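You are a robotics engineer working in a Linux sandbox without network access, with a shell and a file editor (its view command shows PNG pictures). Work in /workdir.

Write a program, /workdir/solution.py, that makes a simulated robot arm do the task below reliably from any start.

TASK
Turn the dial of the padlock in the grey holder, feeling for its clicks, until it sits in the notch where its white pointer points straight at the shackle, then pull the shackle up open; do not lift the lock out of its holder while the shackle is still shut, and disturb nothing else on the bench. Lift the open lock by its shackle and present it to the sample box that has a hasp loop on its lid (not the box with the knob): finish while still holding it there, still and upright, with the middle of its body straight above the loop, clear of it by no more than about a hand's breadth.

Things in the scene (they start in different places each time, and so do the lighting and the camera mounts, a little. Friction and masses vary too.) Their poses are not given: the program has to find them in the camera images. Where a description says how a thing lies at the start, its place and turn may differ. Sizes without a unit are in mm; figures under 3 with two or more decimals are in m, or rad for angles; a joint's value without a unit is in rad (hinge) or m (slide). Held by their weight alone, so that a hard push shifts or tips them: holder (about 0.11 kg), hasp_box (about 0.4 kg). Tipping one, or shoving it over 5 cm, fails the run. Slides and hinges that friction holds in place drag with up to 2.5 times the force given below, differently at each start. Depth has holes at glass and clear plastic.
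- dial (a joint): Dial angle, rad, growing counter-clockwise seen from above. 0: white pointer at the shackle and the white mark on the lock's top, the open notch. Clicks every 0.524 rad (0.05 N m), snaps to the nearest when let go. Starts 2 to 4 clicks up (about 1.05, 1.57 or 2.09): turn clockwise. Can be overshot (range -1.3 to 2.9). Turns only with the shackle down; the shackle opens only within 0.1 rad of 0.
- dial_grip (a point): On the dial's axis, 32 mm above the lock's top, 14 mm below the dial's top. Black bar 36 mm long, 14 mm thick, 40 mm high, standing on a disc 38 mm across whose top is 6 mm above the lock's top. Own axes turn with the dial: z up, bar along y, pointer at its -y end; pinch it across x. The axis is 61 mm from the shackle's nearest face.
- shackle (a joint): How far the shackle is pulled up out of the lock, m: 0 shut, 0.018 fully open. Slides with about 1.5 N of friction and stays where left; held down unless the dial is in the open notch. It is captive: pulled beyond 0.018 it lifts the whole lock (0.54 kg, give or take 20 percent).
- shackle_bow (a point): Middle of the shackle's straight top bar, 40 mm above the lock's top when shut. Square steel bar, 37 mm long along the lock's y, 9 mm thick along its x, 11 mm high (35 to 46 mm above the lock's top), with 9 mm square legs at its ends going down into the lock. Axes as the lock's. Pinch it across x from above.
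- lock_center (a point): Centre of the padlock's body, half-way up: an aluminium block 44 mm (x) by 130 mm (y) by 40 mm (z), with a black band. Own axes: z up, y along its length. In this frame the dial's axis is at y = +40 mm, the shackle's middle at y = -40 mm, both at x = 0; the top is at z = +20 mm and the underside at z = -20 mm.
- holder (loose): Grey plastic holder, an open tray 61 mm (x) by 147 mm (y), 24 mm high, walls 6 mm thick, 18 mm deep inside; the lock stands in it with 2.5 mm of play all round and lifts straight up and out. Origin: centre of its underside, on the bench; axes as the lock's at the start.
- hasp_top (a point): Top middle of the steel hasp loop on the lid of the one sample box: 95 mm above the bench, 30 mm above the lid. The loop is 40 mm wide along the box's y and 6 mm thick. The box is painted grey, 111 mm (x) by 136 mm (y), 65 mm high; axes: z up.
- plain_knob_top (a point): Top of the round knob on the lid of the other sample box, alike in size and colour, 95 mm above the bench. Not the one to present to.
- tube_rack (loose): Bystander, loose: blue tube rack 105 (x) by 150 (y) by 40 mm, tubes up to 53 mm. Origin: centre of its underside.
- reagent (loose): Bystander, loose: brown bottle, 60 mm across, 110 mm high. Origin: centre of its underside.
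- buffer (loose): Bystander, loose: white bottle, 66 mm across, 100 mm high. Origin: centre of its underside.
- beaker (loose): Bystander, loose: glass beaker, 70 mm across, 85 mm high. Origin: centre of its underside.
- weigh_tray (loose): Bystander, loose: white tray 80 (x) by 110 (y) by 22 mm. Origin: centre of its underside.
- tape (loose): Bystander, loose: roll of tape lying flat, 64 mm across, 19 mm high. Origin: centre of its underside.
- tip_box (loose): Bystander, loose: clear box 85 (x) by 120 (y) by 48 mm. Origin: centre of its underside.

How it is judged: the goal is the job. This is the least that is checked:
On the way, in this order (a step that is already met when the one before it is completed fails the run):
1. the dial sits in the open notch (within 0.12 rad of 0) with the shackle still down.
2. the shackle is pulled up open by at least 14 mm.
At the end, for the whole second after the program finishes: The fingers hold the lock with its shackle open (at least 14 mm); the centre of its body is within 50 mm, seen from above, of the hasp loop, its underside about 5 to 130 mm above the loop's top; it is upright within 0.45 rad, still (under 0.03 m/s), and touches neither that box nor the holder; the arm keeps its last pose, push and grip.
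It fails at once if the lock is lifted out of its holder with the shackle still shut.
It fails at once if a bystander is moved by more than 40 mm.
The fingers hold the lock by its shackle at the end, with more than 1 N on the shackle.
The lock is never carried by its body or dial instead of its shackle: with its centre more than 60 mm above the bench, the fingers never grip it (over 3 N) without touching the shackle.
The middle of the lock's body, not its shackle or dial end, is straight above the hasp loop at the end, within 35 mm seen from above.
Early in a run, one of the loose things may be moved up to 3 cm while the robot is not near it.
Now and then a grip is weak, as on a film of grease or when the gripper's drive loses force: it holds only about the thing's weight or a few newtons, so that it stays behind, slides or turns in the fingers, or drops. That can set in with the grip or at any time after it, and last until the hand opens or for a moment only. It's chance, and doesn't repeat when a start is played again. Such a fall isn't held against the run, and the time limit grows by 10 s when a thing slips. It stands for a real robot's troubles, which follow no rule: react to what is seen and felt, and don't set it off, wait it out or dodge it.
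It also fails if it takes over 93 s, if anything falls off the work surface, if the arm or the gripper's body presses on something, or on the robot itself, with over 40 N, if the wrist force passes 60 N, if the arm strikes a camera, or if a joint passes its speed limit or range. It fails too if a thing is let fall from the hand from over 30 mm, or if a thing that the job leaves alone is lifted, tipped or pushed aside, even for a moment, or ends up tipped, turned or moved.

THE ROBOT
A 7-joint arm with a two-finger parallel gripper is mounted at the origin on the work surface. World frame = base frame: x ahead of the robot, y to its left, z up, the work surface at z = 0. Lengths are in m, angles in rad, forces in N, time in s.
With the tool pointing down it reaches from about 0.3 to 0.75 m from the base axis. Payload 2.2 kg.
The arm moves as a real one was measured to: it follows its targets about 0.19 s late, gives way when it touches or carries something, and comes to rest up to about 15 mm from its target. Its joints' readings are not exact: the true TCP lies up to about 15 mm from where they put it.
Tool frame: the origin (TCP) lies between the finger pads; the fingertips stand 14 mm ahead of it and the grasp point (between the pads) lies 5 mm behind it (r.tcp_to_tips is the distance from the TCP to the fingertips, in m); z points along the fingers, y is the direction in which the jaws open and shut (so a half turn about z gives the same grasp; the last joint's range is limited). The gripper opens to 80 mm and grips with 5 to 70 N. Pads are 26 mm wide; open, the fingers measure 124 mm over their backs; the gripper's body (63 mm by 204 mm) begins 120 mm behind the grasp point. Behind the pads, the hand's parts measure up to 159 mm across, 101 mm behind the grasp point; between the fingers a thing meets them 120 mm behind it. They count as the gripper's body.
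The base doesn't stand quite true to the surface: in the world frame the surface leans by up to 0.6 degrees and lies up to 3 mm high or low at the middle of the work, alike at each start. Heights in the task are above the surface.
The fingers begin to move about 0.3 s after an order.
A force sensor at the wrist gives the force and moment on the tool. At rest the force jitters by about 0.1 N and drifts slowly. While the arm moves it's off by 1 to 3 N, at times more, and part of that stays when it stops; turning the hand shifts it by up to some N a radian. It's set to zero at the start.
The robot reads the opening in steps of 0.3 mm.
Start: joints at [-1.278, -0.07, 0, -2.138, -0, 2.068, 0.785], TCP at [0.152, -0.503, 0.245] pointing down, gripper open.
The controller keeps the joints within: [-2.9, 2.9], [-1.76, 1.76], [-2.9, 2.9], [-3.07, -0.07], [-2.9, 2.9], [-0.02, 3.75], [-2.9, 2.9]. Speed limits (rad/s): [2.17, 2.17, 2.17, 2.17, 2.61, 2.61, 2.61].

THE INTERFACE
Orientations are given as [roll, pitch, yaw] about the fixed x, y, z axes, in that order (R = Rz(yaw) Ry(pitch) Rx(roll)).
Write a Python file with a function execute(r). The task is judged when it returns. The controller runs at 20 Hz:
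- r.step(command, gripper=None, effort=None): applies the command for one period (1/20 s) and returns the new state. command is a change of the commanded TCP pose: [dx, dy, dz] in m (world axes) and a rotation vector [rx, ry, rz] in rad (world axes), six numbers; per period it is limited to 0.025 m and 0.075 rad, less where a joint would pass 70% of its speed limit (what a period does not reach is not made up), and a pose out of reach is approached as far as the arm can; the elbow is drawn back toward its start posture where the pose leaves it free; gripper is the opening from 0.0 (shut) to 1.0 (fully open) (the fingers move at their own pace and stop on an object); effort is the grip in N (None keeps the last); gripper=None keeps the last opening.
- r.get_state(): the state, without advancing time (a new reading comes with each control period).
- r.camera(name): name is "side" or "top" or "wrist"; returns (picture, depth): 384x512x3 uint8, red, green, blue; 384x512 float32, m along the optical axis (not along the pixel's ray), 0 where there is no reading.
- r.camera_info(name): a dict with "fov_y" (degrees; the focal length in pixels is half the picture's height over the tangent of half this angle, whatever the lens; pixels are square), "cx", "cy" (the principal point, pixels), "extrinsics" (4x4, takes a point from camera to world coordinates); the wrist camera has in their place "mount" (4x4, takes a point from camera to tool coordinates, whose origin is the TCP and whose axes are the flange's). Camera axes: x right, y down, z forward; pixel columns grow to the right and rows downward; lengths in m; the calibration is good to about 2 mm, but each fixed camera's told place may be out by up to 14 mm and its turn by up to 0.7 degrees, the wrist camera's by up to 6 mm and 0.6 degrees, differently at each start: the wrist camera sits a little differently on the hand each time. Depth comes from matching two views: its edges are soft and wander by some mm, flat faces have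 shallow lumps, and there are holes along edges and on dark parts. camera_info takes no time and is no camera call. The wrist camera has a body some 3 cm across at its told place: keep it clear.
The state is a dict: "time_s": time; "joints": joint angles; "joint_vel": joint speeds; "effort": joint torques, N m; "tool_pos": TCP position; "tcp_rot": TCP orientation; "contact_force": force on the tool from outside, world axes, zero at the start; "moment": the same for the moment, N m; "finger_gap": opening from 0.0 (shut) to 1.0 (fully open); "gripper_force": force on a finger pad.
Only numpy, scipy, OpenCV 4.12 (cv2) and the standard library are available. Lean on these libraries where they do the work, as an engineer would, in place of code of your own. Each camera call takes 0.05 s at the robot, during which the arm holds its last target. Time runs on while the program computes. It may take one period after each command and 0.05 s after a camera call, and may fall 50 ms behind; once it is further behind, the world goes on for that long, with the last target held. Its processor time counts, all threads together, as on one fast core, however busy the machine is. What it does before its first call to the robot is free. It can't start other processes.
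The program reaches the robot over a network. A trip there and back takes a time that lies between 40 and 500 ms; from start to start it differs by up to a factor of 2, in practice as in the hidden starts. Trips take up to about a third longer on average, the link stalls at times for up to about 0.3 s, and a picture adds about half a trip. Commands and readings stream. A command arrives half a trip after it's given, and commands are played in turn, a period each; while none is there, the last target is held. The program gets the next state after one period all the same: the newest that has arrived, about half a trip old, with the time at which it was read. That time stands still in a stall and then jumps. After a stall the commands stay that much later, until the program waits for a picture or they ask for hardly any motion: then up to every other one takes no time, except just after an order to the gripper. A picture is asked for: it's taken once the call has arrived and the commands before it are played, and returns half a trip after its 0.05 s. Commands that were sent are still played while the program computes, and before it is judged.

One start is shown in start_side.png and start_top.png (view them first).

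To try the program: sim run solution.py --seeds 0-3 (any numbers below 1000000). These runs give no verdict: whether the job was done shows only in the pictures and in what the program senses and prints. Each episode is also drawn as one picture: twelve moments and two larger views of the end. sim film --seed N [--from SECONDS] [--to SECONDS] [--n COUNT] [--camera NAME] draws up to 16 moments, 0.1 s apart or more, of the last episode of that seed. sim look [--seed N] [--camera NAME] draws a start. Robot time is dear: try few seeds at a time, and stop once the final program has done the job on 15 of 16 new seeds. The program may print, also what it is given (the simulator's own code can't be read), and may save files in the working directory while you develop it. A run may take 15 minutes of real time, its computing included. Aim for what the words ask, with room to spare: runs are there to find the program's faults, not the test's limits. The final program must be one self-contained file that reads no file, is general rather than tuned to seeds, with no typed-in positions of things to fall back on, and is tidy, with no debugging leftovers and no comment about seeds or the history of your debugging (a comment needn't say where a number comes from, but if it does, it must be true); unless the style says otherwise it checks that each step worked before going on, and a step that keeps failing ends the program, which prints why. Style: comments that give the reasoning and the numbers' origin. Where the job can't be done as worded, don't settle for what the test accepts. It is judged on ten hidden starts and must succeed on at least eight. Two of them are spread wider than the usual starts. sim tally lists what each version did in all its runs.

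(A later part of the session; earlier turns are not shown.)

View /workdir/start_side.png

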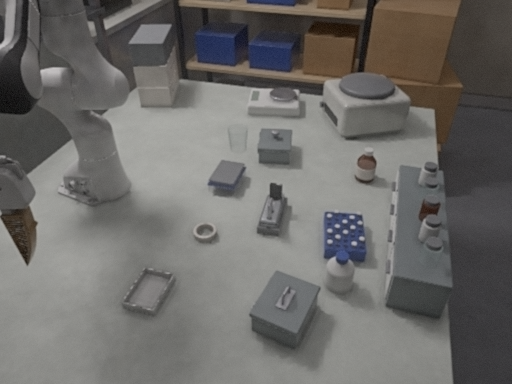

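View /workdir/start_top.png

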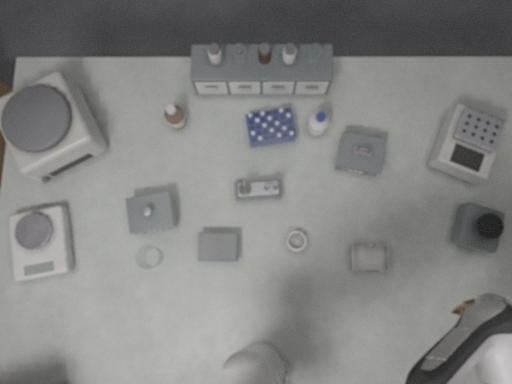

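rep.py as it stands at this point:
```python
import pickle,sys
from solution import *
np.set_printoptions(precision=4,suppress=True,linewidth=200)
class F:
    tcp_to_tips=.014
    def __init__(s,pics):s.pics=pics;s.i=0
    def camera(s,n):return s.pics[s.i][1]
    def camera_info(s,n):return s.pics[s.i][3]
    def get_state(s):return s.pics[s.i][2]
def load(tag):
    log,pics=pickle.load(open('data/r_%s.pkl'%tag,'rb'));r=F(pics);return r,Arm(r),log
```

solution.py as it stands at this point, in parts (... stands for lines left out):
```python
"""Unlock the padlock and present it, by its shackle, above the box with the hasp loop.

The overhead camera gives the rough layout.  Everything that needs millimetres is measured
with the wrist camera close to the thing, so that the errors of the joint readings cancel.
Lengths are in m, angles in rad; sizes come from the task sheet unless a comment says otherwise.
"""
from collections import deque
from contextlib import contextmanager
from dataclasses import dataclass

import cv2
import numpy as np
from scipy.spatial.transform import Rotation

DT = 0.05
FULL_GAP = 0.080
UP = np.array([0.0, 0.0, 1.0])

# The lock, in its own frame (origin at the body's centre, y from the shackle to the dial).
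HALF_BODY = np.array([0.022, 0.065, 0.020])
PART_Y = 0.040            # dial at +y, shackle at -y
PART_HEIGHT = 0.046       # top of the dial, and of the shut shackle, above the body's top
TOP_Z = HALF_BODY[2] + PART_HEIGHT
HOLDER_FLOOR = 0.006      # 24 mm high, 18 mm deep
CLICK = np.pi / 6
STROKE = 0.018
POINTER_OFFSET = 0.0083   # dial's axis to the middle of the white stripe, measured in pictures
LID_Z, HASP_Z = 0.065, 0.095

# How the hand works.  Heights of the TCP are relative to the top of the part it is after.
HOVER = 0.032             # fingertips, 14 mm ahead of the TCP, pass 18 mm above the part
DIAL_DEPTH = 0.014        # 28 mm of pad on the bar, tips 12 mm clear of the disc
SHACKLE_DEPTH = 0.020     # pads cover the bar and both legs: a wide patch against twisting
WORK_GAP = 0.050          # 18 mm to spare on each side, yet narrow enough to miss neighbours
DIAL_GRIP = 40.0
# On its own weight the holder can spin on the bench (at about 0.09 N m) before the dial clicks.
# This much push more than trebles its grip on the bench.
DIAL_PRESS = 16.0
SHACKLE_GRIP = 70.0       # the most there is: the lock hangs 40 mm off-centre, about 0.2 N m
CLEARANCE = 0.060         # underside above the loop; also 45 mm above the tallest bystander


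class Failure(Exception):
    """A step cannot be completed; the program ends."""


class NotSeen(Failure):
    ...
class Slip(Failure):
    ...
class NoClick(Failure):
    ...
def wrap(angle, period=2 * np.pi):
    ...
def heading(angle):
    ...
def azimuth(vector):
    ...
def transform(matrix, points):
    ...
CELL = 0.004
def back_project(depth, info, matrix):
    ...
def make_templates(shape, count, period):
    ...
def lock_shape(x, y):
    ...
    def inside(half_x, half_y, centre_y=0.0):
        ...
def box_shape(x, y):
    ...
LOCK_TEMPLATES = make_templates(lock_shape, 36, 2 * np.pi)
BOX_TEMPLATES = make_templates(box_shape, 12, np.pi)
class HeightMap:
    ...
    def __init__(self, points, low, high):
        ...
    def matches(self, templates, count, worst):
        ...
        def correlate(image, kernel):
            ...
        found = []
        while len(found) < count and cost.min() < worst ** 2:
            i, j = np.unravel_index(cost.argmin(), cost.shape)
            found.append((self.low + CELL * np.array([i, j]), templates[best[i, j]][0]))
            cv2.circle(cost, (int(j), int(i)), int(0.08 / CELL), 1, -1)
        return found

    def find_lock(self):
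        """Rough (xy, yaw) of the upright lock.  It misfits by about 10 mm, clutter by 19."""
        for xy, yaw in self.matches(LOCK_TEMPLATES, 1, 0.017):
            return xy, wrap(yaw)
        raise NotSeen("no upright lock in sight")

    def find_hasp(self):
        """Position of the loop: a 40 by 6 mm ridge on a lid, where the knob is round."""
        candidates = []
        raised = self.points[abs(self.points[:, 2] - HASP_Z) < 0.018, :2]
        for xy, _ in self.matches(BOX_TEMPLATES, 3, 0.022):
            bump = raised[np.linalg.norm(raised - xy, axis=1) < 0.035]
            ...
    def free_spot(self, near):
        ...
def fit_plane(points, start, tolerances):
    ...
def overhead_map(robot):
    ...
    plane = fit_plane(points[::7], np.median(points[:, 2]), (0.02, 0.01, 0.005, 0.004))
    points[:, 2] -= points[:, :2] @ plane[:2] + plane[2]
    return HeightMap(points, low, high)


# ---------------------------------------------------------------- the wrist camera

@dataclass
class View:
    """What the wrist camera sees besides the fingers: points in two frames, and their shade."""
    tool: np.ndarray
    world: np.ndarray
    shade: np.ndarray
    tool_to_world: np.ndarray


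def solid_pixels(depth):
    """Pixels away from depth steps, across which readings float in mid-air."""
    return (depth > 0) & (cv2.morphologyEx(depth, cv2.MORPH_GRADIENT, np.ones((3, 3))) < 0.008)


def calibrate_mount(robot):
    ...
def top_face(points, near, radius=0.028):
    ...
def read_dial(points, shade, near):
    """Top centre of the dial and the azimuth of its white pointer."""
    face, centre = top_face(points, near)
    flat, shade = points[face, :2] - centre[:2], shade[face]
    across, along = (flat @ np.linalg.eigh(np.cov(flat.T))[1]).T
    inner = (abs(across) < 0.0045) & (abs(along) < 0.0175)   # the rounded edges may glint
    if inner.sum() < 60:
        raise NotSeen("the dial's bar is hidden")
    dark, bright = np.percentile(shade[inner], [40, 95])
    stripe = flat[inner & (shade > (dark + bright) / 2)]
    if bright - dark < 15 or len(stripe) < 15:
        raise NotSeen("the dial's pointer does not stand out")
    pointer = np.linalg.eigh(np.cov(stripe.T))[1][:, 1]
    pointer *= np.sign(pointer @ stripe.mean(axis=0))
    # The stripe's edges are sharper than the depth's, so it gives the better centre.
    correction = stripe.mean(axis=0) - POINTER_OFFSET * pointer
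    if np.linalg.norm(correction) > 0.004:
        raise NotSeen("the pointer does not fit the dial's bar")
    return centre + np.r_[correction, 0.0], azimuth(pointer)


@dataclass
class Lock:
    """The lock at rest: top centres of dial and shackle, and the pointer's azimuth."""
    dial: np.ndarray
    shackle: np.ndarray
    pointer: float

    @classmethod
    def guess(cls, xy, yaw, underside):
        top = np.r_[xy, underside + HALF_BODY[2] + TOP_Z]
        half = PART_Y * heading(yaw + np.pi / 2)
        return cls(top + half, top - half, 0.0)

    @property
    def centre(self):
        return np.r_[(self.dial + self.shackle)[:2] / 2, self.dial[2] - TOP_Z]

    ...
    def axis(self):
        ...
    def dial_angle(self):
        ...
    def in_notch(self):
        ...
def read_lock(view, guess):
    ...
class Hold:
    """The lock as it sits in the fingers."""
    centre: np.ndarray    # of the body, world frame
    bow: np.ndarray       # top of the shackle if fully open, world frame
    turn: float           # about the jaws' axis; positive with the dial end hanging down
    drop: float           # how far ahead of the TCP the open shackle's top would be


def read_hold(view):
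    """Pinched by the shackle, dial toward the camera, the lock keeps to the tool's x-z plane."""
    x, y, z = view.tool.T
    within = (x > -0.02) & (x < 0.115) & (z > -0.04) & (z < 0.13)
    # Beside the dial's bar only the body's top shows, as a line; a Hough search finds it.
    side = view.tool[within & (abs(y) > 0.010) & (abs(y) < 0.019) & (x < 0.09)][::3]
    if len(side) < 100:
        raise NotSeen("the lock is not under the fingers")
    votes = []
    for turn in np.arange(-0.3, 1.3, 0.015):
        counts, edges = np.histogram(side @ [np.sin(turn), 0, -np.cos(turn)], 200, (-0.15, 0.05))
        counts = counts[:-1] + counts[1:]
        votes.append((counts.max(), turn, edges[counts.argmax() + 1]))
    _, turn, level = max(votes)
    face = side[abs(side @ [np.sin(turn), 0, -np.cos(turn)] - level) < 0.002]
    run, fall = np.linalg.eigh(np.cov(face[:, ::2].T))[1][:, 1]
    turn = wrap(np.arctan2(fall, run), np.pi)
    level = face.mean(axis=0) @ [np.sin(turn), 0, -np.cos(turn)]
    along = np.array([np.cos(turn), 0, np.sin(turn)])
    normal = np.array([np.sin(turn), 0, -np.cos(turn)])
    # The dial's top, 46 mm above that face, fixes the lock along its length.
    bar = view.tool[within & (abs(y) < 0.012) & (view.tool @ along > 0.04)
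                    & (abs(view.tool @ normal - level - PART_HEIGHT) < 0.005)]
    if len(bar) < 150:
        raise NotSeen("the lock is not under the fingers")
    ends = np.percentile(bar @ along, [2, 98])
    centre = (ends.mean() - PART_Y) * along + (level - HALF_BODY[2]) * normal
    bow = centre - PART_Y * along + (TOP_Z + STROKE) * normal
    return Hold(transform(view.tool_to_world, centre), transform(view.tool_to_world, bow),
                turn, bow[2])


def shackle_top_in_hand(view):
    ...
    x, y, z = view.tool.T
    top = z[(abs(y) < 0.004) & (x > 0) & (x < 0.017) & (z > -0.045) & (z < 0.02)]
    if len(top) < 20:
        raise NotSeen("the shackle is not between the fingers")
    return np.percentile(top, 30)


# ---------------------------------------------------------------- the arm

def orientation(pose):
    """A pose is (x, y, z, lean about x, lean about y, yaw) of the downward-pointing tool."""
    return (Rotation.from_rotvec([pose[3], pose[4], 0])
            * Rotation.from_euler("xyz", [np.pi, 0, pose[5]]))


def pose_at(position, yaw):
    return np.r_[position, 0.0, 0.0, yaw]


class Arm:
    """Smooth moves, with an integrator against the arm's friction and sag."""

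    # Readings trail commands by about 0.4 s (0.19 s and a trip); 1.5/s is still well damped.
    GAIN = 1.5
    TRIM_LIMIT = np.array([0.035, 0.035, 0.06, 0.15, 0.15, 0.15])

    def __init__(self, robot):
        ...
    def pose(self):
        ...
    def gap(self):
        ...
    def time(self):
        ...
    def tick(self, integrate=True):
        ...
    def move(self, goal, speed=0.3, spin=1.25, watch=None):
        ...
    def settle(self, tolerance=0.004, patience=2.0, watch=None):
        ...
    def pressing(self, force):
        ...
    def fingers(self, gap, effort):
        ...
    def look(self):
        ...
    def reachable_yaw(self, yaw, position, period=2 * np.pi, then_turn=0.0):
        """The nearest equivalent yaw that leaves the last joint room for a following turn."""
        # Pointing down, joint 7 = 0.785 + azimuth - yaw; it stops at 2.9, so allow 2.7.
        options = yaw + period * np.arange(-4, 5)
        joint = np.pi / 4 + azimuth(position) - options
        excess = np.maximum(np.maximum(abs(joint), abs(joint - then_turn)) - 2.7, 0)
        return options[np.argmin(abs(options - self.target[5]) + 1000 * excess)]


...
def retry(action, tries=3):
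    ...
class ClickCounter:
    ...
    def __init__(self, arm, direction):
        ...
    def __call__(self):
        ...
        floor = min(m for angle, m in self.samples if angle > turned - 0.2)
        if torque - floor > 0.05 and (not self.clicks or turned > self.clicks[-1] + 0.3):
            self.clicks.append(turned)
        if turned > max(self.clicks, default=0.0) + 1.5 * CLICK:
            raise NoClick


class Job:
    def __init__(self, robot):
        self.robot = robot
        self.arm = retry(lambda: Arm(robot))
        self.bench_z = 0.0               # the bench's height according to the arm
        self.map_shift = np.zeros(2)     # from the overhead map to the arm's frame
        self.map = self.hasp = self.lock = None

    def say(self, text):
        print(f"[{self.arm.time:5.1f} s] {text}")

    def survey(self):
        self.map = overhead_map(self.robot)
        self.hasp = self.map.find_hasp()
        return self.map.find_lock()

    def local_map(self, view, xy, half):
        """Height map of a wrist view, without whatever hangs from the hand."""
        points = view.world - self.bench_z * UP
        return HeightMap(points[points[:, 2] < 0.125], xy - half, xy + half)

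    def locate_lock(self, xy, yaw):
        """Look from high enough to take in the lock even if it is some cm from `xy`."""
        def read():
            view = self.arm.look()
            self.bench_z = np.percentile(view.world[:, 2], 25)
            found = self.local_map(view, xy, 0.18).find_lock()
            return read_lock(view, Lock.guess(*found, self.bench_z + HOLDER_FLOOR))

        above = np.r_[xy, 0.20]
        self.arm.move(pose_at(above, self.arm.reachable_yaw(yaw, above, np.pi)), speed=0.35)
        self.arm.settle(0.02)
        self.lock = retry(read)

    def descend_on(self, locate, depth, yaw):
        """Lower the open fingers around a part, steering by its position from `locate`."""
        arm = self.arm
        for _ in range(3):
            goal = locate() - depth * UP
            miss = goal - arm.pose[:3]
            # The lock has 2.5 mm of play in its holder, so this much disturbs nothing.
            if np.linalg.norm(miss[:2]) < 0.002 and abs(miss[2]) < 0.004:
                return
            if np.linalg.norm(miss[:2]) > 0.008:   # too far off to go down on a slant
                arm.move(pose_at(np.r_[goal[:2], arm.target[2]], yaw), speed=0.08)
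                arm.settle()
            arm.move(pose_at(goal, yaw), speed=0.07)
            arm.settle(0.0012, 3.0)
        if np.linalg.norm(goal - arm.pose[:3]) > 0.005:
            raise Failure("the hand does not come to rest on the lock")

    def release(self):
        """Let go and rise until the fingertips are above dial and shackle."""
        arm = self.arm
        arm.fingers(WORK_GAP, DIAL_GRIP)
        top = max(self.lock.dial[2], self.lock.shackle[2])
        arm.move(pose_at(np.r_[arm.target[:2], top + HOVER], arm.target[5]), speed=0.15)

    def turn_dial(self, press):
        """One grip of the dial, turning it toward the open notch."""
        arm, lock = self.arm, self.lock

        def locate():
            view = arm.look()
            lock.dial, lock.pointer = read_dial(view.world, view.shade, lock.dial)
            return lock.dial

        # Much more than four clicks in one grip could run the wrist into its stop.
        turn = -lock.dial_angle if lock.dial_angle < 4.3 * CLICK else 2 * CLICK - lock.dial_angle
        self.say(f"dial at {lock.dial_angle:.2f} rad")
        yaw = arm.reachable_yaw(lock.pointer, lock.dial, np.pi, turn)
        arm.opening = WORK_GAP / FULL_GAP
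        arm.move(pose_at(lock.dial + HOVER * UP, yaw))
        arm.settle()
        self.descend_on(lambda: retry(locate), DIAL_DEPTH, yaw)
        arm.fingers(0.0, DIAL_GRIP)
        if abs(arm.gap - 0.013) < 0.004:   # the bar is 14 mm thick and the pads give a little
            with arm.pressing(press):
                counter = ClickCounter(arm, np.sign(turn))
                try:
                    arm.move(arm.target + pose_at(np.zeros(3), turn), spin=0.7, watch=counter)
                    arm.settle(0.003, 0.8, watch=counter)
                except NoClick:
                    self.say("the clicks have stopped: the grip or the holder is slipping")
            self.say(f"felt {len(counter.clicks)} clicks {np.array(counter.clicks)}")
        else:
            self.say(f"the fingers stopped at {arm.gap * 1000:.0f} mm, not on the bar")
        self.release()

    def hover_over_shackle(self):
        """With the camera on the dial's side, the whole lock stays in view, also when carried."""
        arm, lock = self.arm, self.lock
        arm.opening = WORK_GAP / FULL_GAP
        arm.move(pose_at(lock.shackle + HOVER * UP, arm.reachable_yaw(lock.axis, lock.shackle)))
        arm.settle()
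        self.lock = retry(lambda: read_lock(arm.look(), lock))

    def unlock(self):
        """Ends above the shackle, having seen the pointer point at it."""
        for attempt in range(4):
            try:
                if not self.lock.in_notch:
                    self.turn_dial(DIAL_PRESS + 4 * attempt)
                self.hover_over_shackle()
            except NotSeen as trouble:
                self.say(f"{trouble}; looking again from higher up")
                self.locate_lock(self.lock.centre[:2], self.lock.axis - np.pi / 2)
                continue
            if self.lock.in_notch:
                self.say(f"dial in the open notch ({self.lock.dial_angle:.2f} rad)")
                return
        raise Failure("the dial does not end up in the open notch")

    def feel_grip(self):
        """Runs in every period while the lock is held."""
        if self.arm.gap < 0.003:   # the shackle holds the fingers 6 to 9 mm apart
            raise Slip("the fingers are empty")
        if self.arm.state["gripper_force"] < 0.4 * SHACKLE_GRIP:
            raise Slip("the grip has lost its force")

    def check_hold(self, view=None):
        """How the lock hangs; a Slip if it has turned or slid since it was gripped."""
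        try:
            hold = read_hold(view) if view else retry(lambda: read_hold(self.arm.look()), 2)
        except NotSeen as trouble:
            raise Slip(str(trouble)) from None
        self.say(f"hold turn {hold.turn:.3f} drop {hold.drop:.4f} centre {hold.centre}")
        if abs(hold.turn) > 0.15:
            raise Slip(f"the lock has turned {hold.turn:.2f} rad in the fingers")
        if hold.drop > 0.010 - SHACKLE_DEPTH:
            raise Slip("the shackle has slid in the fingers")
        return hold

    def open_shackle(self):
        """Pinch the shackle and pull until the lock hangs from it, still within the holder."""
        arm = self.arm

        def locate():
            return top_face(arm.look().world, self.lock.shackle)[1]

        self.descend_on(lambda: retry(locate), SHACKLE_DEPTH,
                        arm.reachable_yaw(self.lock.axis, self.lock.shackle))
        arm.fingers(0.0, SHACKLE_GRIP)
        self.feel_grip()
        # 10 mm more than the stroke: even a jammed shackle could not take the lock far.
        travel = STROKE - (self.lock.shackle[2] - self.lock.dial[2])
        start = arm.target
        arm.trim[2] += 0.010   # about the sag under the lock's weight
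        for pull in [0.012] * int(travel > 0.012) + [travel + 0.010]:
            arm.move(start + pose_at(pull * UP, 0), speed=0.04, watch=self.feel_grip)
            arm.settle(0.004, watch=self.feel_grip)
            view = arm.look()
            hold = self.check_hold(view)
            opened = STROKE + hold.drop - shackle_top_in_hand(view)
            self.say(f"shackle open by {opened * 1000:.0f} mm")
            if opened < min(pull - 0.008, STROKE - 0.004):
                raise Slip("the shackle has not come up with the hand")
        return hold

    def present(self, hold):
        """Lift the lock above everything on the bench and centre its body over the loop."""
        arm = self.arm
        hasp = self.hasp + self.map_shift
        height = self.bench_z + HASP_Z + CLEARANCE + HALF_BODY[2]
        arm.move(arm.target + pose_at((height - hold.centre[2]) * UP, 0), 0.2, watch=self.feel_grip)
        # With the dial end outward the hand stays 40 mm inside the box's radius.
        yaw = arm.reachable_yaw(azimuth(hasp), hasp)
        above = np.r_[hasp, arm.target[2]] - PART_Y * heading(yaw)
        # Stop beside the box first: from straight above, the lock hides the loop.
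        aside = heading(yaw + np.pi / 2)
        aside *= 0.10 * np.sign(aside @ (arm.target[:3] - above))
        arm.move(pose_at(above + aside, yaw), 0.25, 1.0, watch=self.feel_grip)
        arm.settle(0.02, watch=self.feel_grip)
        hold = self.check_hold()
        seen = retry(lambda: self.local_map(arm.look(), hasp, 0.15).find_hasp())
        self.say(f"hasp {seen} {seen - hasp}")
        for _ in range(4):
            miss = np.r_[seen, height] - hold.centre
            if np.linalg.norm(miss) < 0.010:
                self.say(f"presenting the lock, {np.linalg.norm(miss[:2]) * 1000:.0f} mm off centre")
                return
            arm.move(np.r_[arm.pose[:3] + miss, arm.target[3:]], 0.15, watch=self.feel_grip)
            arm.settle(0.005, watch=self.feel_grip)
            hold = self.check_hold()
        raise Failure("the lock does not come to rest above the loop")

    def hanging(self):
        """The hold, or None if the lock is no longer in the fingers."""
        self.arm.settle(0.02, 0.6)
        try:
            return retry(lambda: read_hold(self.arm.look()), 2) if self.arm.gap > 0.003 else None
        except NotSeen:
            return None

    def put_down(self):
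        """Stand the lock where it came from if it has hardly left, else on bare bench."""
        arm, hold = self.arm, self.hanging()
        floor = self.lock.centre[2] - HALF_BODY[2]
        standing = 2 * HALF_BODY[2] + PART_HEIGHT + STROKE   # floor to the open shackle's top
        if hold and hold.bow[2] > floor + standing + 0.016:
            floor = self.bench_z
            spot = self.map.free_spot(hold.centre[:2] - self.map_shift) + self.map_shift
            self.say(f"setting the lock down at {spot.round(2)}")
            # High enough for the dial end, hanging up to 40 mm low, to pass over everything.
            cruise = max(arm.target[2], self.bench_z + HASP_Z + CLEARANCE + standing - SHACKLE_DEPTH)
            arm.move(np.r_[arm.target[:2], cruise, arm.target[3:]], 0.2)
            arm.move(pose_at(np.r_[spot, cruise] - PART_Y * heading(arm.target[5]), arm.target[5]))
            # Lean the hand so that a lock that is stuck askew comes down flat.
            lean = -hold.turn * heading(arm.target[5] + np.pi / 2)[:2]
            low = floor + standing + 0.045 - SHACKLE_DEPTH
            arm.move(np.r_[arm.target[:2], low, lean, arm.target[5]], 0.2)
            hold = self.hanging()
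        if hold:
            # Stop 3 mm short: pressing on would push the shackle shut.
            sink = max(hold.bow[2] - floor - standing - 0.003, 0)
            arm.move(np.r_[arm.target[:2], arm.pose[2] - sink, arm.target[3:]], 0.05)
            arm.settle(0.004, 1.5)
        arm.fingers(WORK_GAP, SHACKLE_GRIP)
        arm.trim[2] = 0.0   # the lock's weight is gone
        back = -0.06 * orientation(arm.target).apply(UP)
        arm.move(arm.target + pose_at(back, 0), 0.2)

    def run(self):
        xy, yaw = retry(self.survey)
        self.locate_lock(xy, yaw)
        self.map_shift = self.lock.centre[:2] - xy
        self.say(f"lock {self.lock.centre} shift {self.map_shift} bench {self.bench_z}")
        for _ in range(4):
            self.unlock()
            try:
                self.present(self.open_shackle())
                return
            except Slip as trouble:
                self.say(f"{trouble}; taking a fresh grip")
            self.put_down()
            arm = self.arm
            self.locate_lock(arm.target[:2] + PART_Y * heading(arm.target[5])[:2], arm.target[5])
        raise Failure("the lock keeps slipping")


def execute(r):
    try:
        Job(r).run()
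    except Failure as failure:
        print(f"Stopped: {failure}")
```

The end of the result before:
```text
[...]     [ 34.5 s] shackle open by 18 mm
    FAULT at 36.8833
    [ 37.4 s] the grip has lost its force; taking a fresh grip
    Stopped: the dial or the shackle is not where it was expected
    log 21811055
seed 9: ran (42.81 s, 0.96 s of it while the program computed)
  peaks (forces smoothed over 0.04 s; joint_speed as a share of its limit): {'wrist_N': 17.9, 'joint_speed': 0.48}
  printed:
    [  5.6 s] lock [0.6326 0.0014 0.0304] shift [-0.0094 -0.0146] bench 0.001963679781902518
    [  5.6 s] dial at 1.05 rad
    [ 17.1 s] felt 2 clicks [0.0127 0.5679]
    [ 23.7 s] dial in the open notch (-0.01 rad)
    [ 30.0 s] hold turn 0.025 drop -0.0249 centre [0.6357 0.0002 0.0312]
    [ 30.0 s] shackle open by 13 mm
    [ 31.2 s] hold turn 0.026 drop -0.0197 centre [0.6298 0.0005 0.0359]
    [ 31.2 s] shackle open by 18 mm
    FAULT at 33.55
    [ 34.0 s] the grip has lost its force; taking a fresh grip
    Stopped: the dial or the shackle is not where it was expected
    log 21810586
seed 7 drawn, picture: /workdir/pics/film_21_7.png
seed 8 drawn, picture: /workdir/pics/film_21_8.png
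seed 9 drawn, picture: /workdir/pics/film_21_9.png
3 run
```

```bash
cd /workdir; python3 -c "
import cv2,numpy as np
cv2.imwrite('m.png',np.vstack([cv2.imread('pics/film_21_%d.png'%i)[450:] for i in (8,9)]))"
```

View /workdir/m.png

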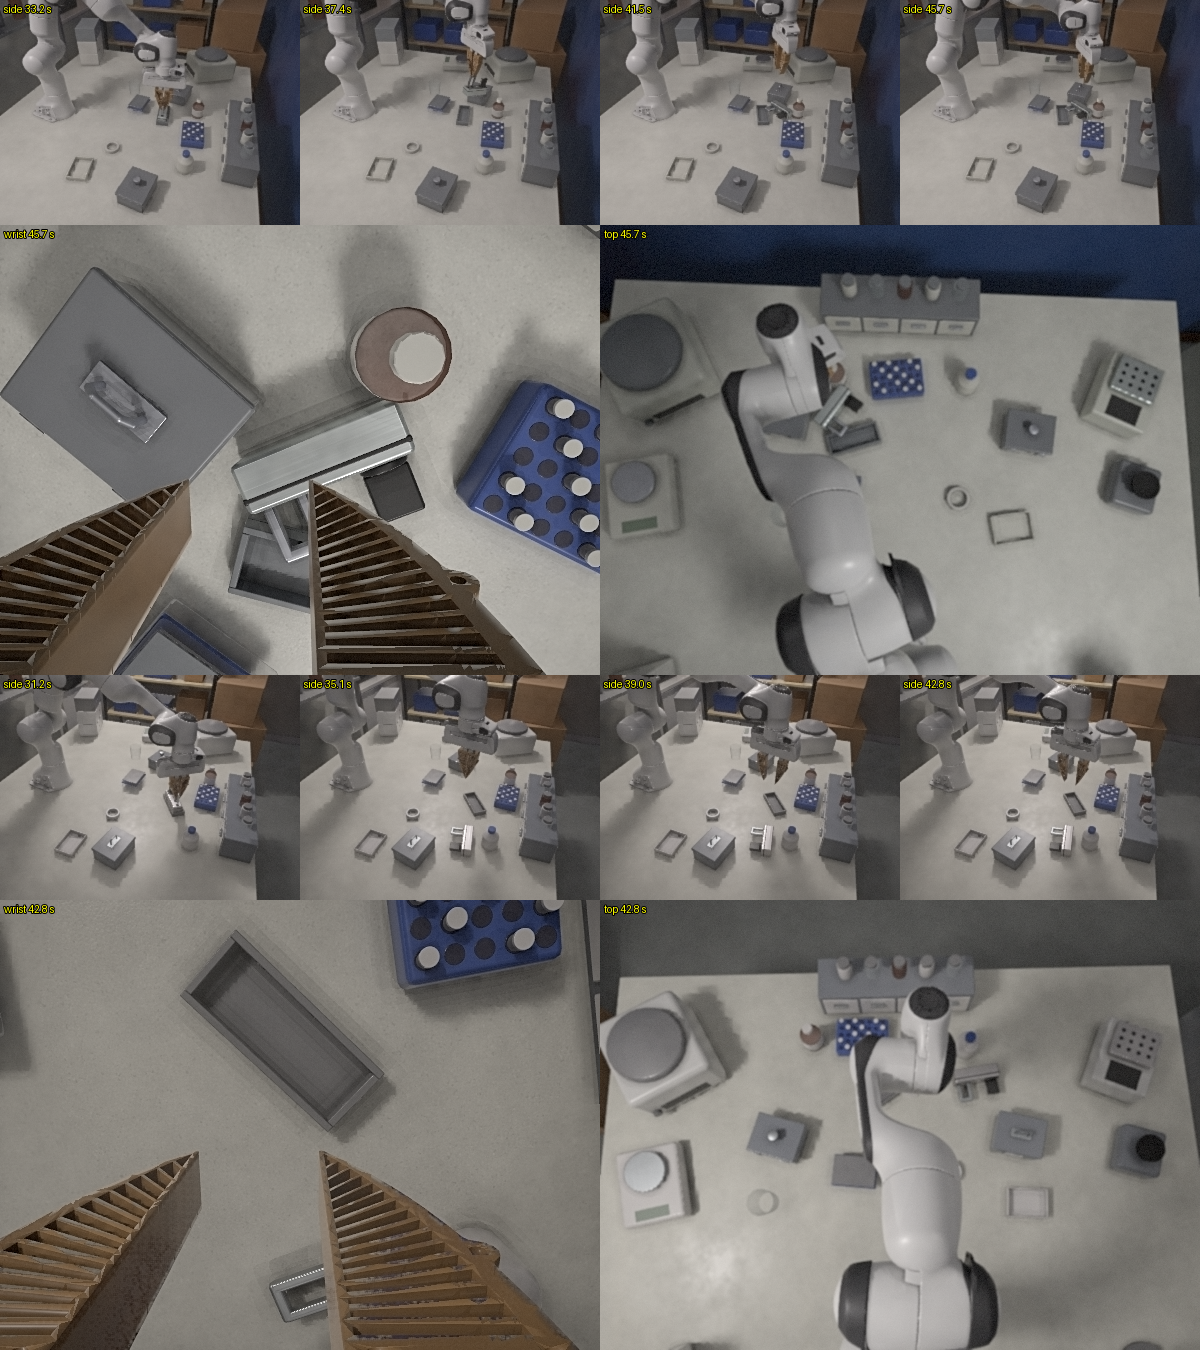

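```bash
cd /workdir; python3 - <<'E'
s=open('solution.py').read()
def rep(a,b,n=1):
    global s
    assert s.count(a)>=1,a
    s=s.replace(a,b)
rep('''TOP_Z = HALF_BODY[2] + PART_HEIGHT
HOLDER_FLOOR = 0.006      # 24 mm high, 18 mm deep
''','''SHUT_HEIGHT = 2 * HALF_BODY[2] + PART_HEIGHT
''')
rep('''CLEARANCE = 0.060         # underside above the loop; also 45 mm above the tallest bystander
''','''HANG = SHUT_HEIGHT + STROKE - SHACKLE_DEPTH   # TCP above the underside of the open lock
CARRY_Z = HASP_Z + 0.055  # of the underside: mid-range above the loop, 40 mm above the bottles
''')
rep('''    def find_lock(self):
        """Rough (xy, yaw) of the upright lock.  It misfits by about 10 mm, clutter by 19."""
        for xy, yaw in self.matches(LOCK_TEMPLATES, 1, 0.017):
            return xy, wrap(yaw)
        raise NotSeen("no upright lock in sight")
''','''    def find_lock(self):
        """Rough (xy, yaw) of the upright lock, which misfits by about 10 mm."""
        found = self.matches(LOCK_TEMPLATES, 1, 0.017)
        if not found:
            raise NotSeen("no upright lock in sight")
        return found[0]
''')
rep("top = np.r_[xy, underside + HALF_BODY[2] + TOP_Z]","top = np.r_[xy, underside + SHUT_HEIGHT]")
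rep('''    def centre(self):
        return np.r_[(self.dial + self.shackle)[:2] / 2, self.dial[2] - TOP_Z]
''','''    def xy(self):
        return (self.dial + self.shackle)[:2] / 2
''')
a=s.index('@dataclass\nclass Hold');b=s.index('def read_hold')
s=s[:a]+'''@dataclass
class Hold:
    """The lock as it sits in the fingers."""
    centre: np.ndarray    # of the body, world frame
    turn: float           # about the jaws' axis; positive with the dial end hanging down
    hang: float           # from the TCP to the plane of the underside


'''+s[b:]
a=s.index('    bow = centre - PART_Y');b=s.index('# ---------------------------------------------------------------- the arm')
s=s[:a]+'''    return Hold(transform(view.tool_to_world, centre), turn, 2 * HALF_BODY[2] - level)


def read_opening(view, hold):
    """How far the pinched shackle is up; the camera sees the near end of its top."""
    x, y, z = view.tool.T
    top = z[(abs(y) < 0.004) & (x > 0) & (x < 0.017) & (z > -0.045) & (z < 0.02)]
    if len(top) < 20:
        raise NotSeen("the shackle is not between the fingers")
    return hold.hang - np.median(top) - SHUT_HEIGHT


def bench_level(view, xy):
    """Height of the lowest wide surface around `xy`."""
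    z = view.world[np.linalg.norm(view.world[:, :2] - xy, axis=1) < 0.14, 2]
    if len(z) < 1000:
        raise NotSeen("the bench is hidden")
    return np.median(z[z < np.percentile(z, 10) + 0.008])


'''+s[b:]
a=s.index('class Job:');b=s.index('def execute')
s=s[:a]+'''class Job:
    def __init__(self, robot):
        self.robot = robot
        self.arm = retry(lambda: Arm(robot))
        self.parked = self.arm.target    # where the arm starts, it hides nothing from above
        self.bench_z = 0.0               # the bench's height according to the arm
        self.map_shift = np.zeros(2)     # from the overhead map to the arm's frame
        self.map = self.hasp = self.lock = None

    def say(self, text):
        print(f"[{self.arm.time:5.1f} s] {text}")

    # -- finding the lock

    def survey(self):
        """Map the bench from above, then take a close look at the lock."""
        def read():
            self.map = overhead_map(self.robot)
            self.hasp = self.map.find_hasp()
            return self.map.find_lock()

        xy, yaw = retry(read)
        self.locate_lock(xy, yaw)
        self.map_shift = self.lock.xy - xy

    def local_map(self, view, xy, half):
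        """Height map of a wrist view, without whatever hangs from the hand."""
        points = view.world - self.bench_z * UP
        return HeightMap(points[points[:, 2] < 0.125], xy - half, xy + half)

    def locate_lock(self, xy, yaw):
        """Look from high enough to take in the lock even if it is some cm from `xy`."""
        def read():
            view = arm.look()
            self.bench_z = bench_level(view, xy)
            found = self.local_map(view, xy, 0.22).find_lock()
            return read_lock(view, Lock.guess(*found, self.bench_z + 0.003))   # holder: 6 mm up

        arm, above = self.arm, np.r_[xy, 0.20]
        arm.opening = 1.0
        arm.move(pose_at(above, arm.reachable_yaw(yaw, above, np.pi)), speed=0.35)
        arm.settle(0.02)
        self.lock = retry(read)

    def find_lock_again(self, xy):
        """First nearby; failing that, get out of the way and start from the overhead view."""
        try:
            self.locate_lock(xy, self.arm.target[5])
        except NotSeen:
            self.say("the lock is not here; looking from above")
            self.arm.move(self.parked, speed=0.35)
            self.arm.settle(0.02)
            try:
                self.survey()
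            except NotSeen as trouble:
                raise Failure(f"the lock is lost or has fallen over ({trouble})") from None

    # -- the dial

    def descend_on(self, locate, depth, yaw, slack):
        """Lower the open fingers around a part, steering by its position from `locate`.

        `slack` is the error allowed along the pads.  Across them it is 2 mm, which the lock's
        2.5 mm of play in the holder takes up.
        """
        def guard():
            if arm.state["contact_force"][2] > zero + 8.0:   # moving alone gives up to 3 N
                arm.move(hover, speed=0.1)
                raise NotSeen("the fingers met something on the way down")

        arm = self.arm
        hover, zero = arm.target, arm.state["contact_force"][2]
        for corrections in range(4):
            goal = retry(locate) - depth * UP
            miss = goal - arm.pose[:3]
            errors = abs(np.array([heading(yaw), heading(yaw + np.pi / 2), UP]) @ miss)
            # Friction can make the last millimetre slow to get; a little more does no harm.
            if (errors < np.array([slack, 0.002, 0.004]) + 0.001 * max(corrections - 1, 0)).all():
                return
            if np.linalg.norm(miss[:2]) > 0.008:   # too far off to go down on a slant
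                arm.move(pose_at(np.r_[goal[:2], arm.target[2]], yaw), speed=0.08, watch=guard)
                arm.settle(watch=guard)
            arm.move(pose_at(goal, yaw), speed=0.07, watch=guard)
            arm.settle(0.0015, 2.5, watch=guard)
        arm.move(hover, speed=0.1)
        raise NotSeen("the hand does not come to rest around the part")

    def turn_dial(self, press):
        """One grip of the dial, turning it toward the open notch."""
        def locate():
            view = arm.look()
            lock.dial, lock.pointer = read_dial(view.world, view.shade, lock.dial)
            return lock.dial

        arm, lock = self.arm, self.lock
        self.say(f"dial at {lock.dial_angle:.2f} rad")
        # Much more than four clicks in one grip could run the wrist into its stop.
        turn = -lock.dial_angle if lock.dial_angle < 4.3 * CLICK else 2 * CLICK - lock.dial_angle
        yaw = arm.reachable_yaw(lock.pointer, lock.dial, np.pi, turn)
        arm.opening = WORK_GAP / FULL_GAP
        arm.move(pose_at(lock.dial + HOVER * UP, yaw))
        arm.settle()
        self.descend_on(locate, DIAL_DEPTH, yaw, slack=0.002)
        arm.fingers(0.0, DIAL_GRIP)
        if abs(arm.gap - 0.013) < 0.004:   # the bar is 14 mm thick and the pads give a little
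            with arm.pressing(press):
                counter = ClickCounter(arm, np.sign(turn))
                try:
                    arm.move(arm.target + pose_at(np.zeros(3), turn), spin=0.7, watch=counter)
                    arm.settle(0.003, 0.8, watch=counter)
                except NoClick:
                    self.say("the clicks have stopped: the grip or the holder is slipping")
            self.say(f"felt {len(counter.clicks)} clicks")
        else:
            self.say(f"the fingers stopped at {arm.gap * 1000:.0f} mm, not on the bar")
        arm.fingers(WORK_GAP, DIAL_GRIP)   # let go, and the dial snaps into the nearest notch
        arm.move(np.r_[arm.target[:2], lock.dial[2] + HOVER, arm.target[3:]], speed=0.15)

    def hover_over_shackle(self):
        """With the camera on the dial's side, the whole lock stays in view, also when carried."""
        arm, lock = self.arm, self.lock
        arm.opening = WORK_GAP / FULL_GAP
        arm.move(pose_at(lock.shackle + HOVER * UP, arm.reachable_yaw(lock.axis, lock.shackle)))
        arm.settle()
        self.lock = retry(lambda: read_lock(arm.look(), lock))

    def unlock(self):
        """Ends above the shackle, having seen the pointer point at it."""
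        for attempt in range(4):
            try:
                if not self.lock.in_notch:
                    self.turn_dial(DIAL_PRESS + 3 * attempt)
                self.hover_over_shackle()
            except NotSeen as trouble:
                self.say(f"{trouble}; looking again")
                self.find_lock_again(self.lock.xy)
                continue
            if self.lock.in_notch:
                self.say(f"dial in the open notch ({self.lock.dial_angle:.2f} rad)")
                return
        raise Failure("the dial does not end up in the open notch")

    # -- the shackle

    def feel_grip(self):
        """Runs in every period while the lock is held."""
        if self.arm.gap < 0.003:   # the shackle holds the fingers 6 to 9 mm apart
            raise Slip("the fingers are empty")
        if self.arm.state["gripper_force"] < 0.4 * SHACKLE_GRIP:
            raise Slip("the grip has gone slack")

    def check_hold(self, least_opening=STROKE - 0.004):
        """How the lock hangs; a Slip if it has turned or slid, or is not open enough."""
        def read():
            view = self.arm.look()
            hold = read_hold(view)
            if abs(hold.turn) > 0.15:   # a sound grip shows under 0.05
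                raise Slip(f"the lock has turned {hold.turn:.2f} rad in the fingers")
            if hold.hang > HANG + 0.010:
                raise Slip("the shackle has slid in the fingers")
            if read_opening(view, hold) < least_opening:
                raise NotSeen("the shackle has not come up with the hand")
            return hold

        return retry(read, 2)

    def open_shackle(self):
        """Pinch the shackle and pull until the lock hangs from it, still within the holder."""
        arm, lock = self.arm, self.lock
        self.descend_on(lambda: top_face(arm.look().world, lock.shackle)[1], SHACKLE_DEPTH,
                        arm.reachable_yaw(lock.axis, lock.shackle), slack=0.003)
        arm.fingers(0.0, SHACKLE_GRIP)
        self.feel_grip()
        start = arm.target
        arm.trim[2] += 0.010   # about the arm's sag under the lock's weight

        def pull(height):
            arm.move(start + pose_at(height * UP, 0), speed=0.04, watch=self.feel_grip)
            arm.settle(watch=self.feel_grip)

        # Force cannot tell a stiff shackle (up to 3.8 N) from a light lock (4.2 N).  So pull
        # less than the holder is deep, and see that it is the shackle that has moved.
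        travel = np.clip(STROKE - (lock.shackle[2] - lock.dial[2]), 0, STROKE)
        if travel > 0.012:
            pull(0.012)
            self.check_hold(least_opening=0.005)
        pull(travel + 0.010)
        self.check_hold()
        self.say("shackle open, and the lock hangs level")

    # -- the box

    def presenting_yaw(self, hasp):
        """As little turn as keeps the hand in easy reach.

        The lock then travels more or less lengthwise, and is less apt to roll over if it falls.
        """
        yaws = self.arm.target[5] + np.linspace(-2.5, 2.5, 51)
        reach = np.linalg.norm(hasp - PART_Y * np.c_[np.cos(yaws), np.sin(yaws)], axis=1)
        strain = (abs(reach - np.clip(reach, 0.36, 0.70))
                  + np.maximum(abs(last_joint(hasp, yaws)) - 2.5, 0))
        return yaws[np.argmin(abs(yaws - self.arm.target[5]) + 100 * strain)]

    def present(self):
        """Lift the lock above everything on the bench and centre its body over the loop."""
        arm, hasp = self.arm, self.hasp + self.map_shift
        cruise = self.bench_z + CARRY_Z + HANG
        arm.move(np.r_[arm.target[:2], cruise, arm.target[3:]], 0.2, watch=self.feel_grip)
        yaw = self.presenting_yaw(hasp)
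        above = np.r_[hasp, cruise] - PART_Y * heading(yaw)
        # From straight above, the lock hides the loop: look from beside the box first.
        aside = heading(yaw + np.pi / 2)
        aside *= np.sign(aside @ (arm.target[:3] - above))
        for offset in (0.10, 0.15, -0.12):
            arm.move(pose_at(above + offset * aside, yaw), 0.2, 1.0, watch=self.feel_grip)
            arm.settle(0.02, watch=self.feel_grip)
            hold = self.check_hold()
            with suppress(NotSeen):
                loop = retry(lambda: self.local_map(arm.look(), hasp, 0.16).find_hasp(), 2)
                break
        else:
            raise Failure("the hasp loop is not where the overhead camera showed it")
        goal = np.r_[loop, self.bench_z + CARRY_Z + HALF_BODY[2]]
        for _ in range(4):
            arm.move(np.r_[arm.pose[:3] + goal - hold.centre, arm.target[3:]], 0.15,
                     watch=self.feel_grip)
            arm.settle(0.006, watch=self.feel_grip)
            hold = self.check_hold()
            miss = np.linalg.norm(goal - hold.centre)
            if miss < 0.012:
                self.say(f"presenting the lock, {miss * 1000:.0f} mm from the aim above the loop")
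                return
        raise Failure("the lock does not come to rest above the loop")

    # -- after a slip

    def hold_after_slip(self, expected):
        """The hold as now seen, `expected` if the fingers hide it, None if they are empty."""
        self.arm.settle(0.02, 0.6)
        if not 0.003 < self.arm.gap < 0.015:
            return None
        try:
            return read_hold(self.arm.look())
        except NotSeen:
            return expected

    def put_down(self):
        """Stand the lock where it came from if it has hardly left, else on bare bench."""
        arm = self.arm
        # Swinging freely, the lock's centre hangs under the pads: atan(40 / 64).
        hold = self.hold_after_slip(Hold(arm.pose[:3], 0.56, HANG))
        floor, yaw = self.lock.dial[2] - SHUT_HEIGHT, arm.target[5]
        if hold and arm.pose[2] - hold.hang > floor + 0.016:   # about the holder's depth
            spot = self.map.free_spot(hold.centre[:2] - self.map_shift) + self.map_shift
            self.say(f"setting the lock down at {spot.round(2)}")
            # The lowest corner is under the dial, 105 mm along the lock from the pads.
            reach_down = hold.hang * np.cos(hold.turn) + 0.105 * np.sin(abs(hold.turn))
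            cruise = self.bench_z + CARRY_Z + max(reach_down - 0.015, HANG)
            arm.move(np.r_[arm.target[:2], cruise, arm.target[3:]], 0.2)
            yaw = np.clip(yaw, *last_joint(spot, np.array([2.6, -2.6])))
            arm.move(pose_at(np.r_[spot, cruise] - PART_Y * heading(yaw), yaw), 0.25)
            arm.move(np.r_[arm.target[:2], self.bench_z + reach_down + 0.025, arm.target[3:]], 0.2)
            # Lean the hand so that a lock that is stuck askew comes down flat; one that
            # swings freely is laid flat by the bench.
            arm.move(np.r_[arm.target[:3], -hold.turn * heading(yaw + np.pi / 2)[:2], yaw], spin=0.8)
            hold = self.hold_after_slip(hold)
            floor = retry(lambda: bench_level(arm.look(), spot))
        if hold:
            # Stop 3 mm short: pressing on would push the shackle shut.
            arm.move(np.r_[arm.target[:2], floor + hold.hang + 0.003, arm.target[3:]], 0.05)
            arm.settle(0.004, 1.5)
        arm.fingers(WORK_GAP, SHACKLE_GRIP)
        arm.trim[2] = 0.0   # the lock's weight is gone
        arm.move(arm.target + pose_at(-0.06 * orientation(arm.target).apply(UP), 0), 0.2)

    def run(self):
        self.survey()
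        for _ in range(4):
            self.unlock()
            try:
                self.open_shackle()
                self.present()
                return
            except (Slip, NotSeen) as trouble:
                self.say(f"{trouble}; taking a fresh grip")
            self.put_down()
            self.find_lock_again(self.arm.target[:2] + PART_Y * heading(self.arm.target[5])[:2])
        raise Failure("no grip of the shackle holds")


'''+s[b:]
rep("import contextmanager","import contextmanager, suppress")
rep('''class Arm:''','''def last_joint(position, yaw):
    """Angle of joint 7 with the tool pointing down; also the yaw for a given angle of joint 7."""
    return np.pi / 4 + azimuth(position) - yaw


class Arm:''')
rep('''        # Pointing down, joint 7 = 0.785 + azimuth - yaw; it stops at 2.9, so allow 2.7.
        options = yaw + period * np.arange(-4, 5)
        joint = np.pi / 4 + azimuth(position) - options
''','''        options = yaw + period * np.arange(-4, 5)
        joint = last_joint(position, options)   # it stops at 2.9
''')
open('solution.py','w').write(s)
E
cat > v10.py <<'E'
from rep import *
import glob
for fn in sorted(glob.glob('data/r_*')):
    r,arm,log=load(fn[7:-4]);o=[]
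    for i,p in enumerate(r.pics):
        if p[0]=='wrist' and .003<p[2]['finger_gap']*.08<.01:
            r.i=i;v=arm.look()
            try:h=read_hold(v);o.append('%.3f/%.1f/%.1f'%(h.turn,h.hang*1e3,read_opening(v,h)*1e3))
            except NotSeen as e:o.append('X')
    r.i=1;m=overhead_map(r);xy,yaw=m.find_lock();r.i=2;v=arm.look();l=read_lock(v,Lock.guess(xy,yaw,.006)) if 0 else None
    print(fn[7:-4],'%.4f'%bench_level(v,xy),*o)
E
python3 v10.py
mk(){ sed "s/TRIGGER/$2/;s/DELAY/$3/g;s/LENGTH/$4/;s/ACTION/$5/" fault.tmpl > $1; }
mk f5.txt True 0 99 g,5; sed -i 's/and e==70 and True/and e==40/' f5.txt
(cat f2.txt; echo "SHACKLE_DEPTH=0.002; HANG=SHUT_HEIGHT+STROKE-SHACKLE_DEPTH") > f6.txt
```

```text
21743998 0.0059
21747224 0.0042 0.023/65.2/-1.2 0.023/79.7/13.4 0.023/83.3/17.0 0.023/83.3/16.8 0.024/83.3/16.6 0.024/83.3/17.0 0.023/83.4/16.9
21768332 0.0059 0.020/78.8/10.8 0.020/83.8/13.1 0.019/83.9/14.3 0.022/83.7/14.6 0.019/83.8/14.8
21768607 0.0059 0.032/78.7/10.0 0.035/83.4/15.1 0.034/83.5/15.3 0.033/83.6/13.2 0.033/83.6/15.1
21769035 0.0041 0.027/81.4/13.5 0.028/83.5/15.9 0.026/83.6/15.2 0.034/83.4/15.1 0.032/83.4/13.1
21782646 0.0051 0.021/77.4/10.6 0.038/83.3/16.4 0.039/83.5/16.2 0.041/83.4/16.0 0.038/83.5/16.3
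21792060 0.0039 0.019/78.4/9.8 0.020/84.0/16.1 0.249/86.1/16.0 0.251/86.1/16.0 0.460/88.0/14.1 0.009/84.2/14.1 0.006/84.3/15.8 0.008/84.3/15.4 0.008/84.3/13.2
21800865 0.0064 0.029/77.4/9.4 0.030/84.1/16.1 0.185/85.2/15.7 0.183/85.2/15.8 0.183/85.2/16.0 0.001/83.9/14.2 -0.000/83.9/14.4 -0.001/84.0/13.6 0.000/84.0/14.9
21810586 0.0043 0.025/79.1/12.6 0.026/84.3/17.7
21811055 0.0046 0.022/75.1/9.4 0.024/83.3/17.4
21813251 0.0056 0.028/78.0/10.1 0.027/83.3/14.2 0.011/78.0/10.3 0.011/83.6/15.3 0.016/83.4/15.3 0.012/83.6/15.7 0.010/83.6/15.3
```

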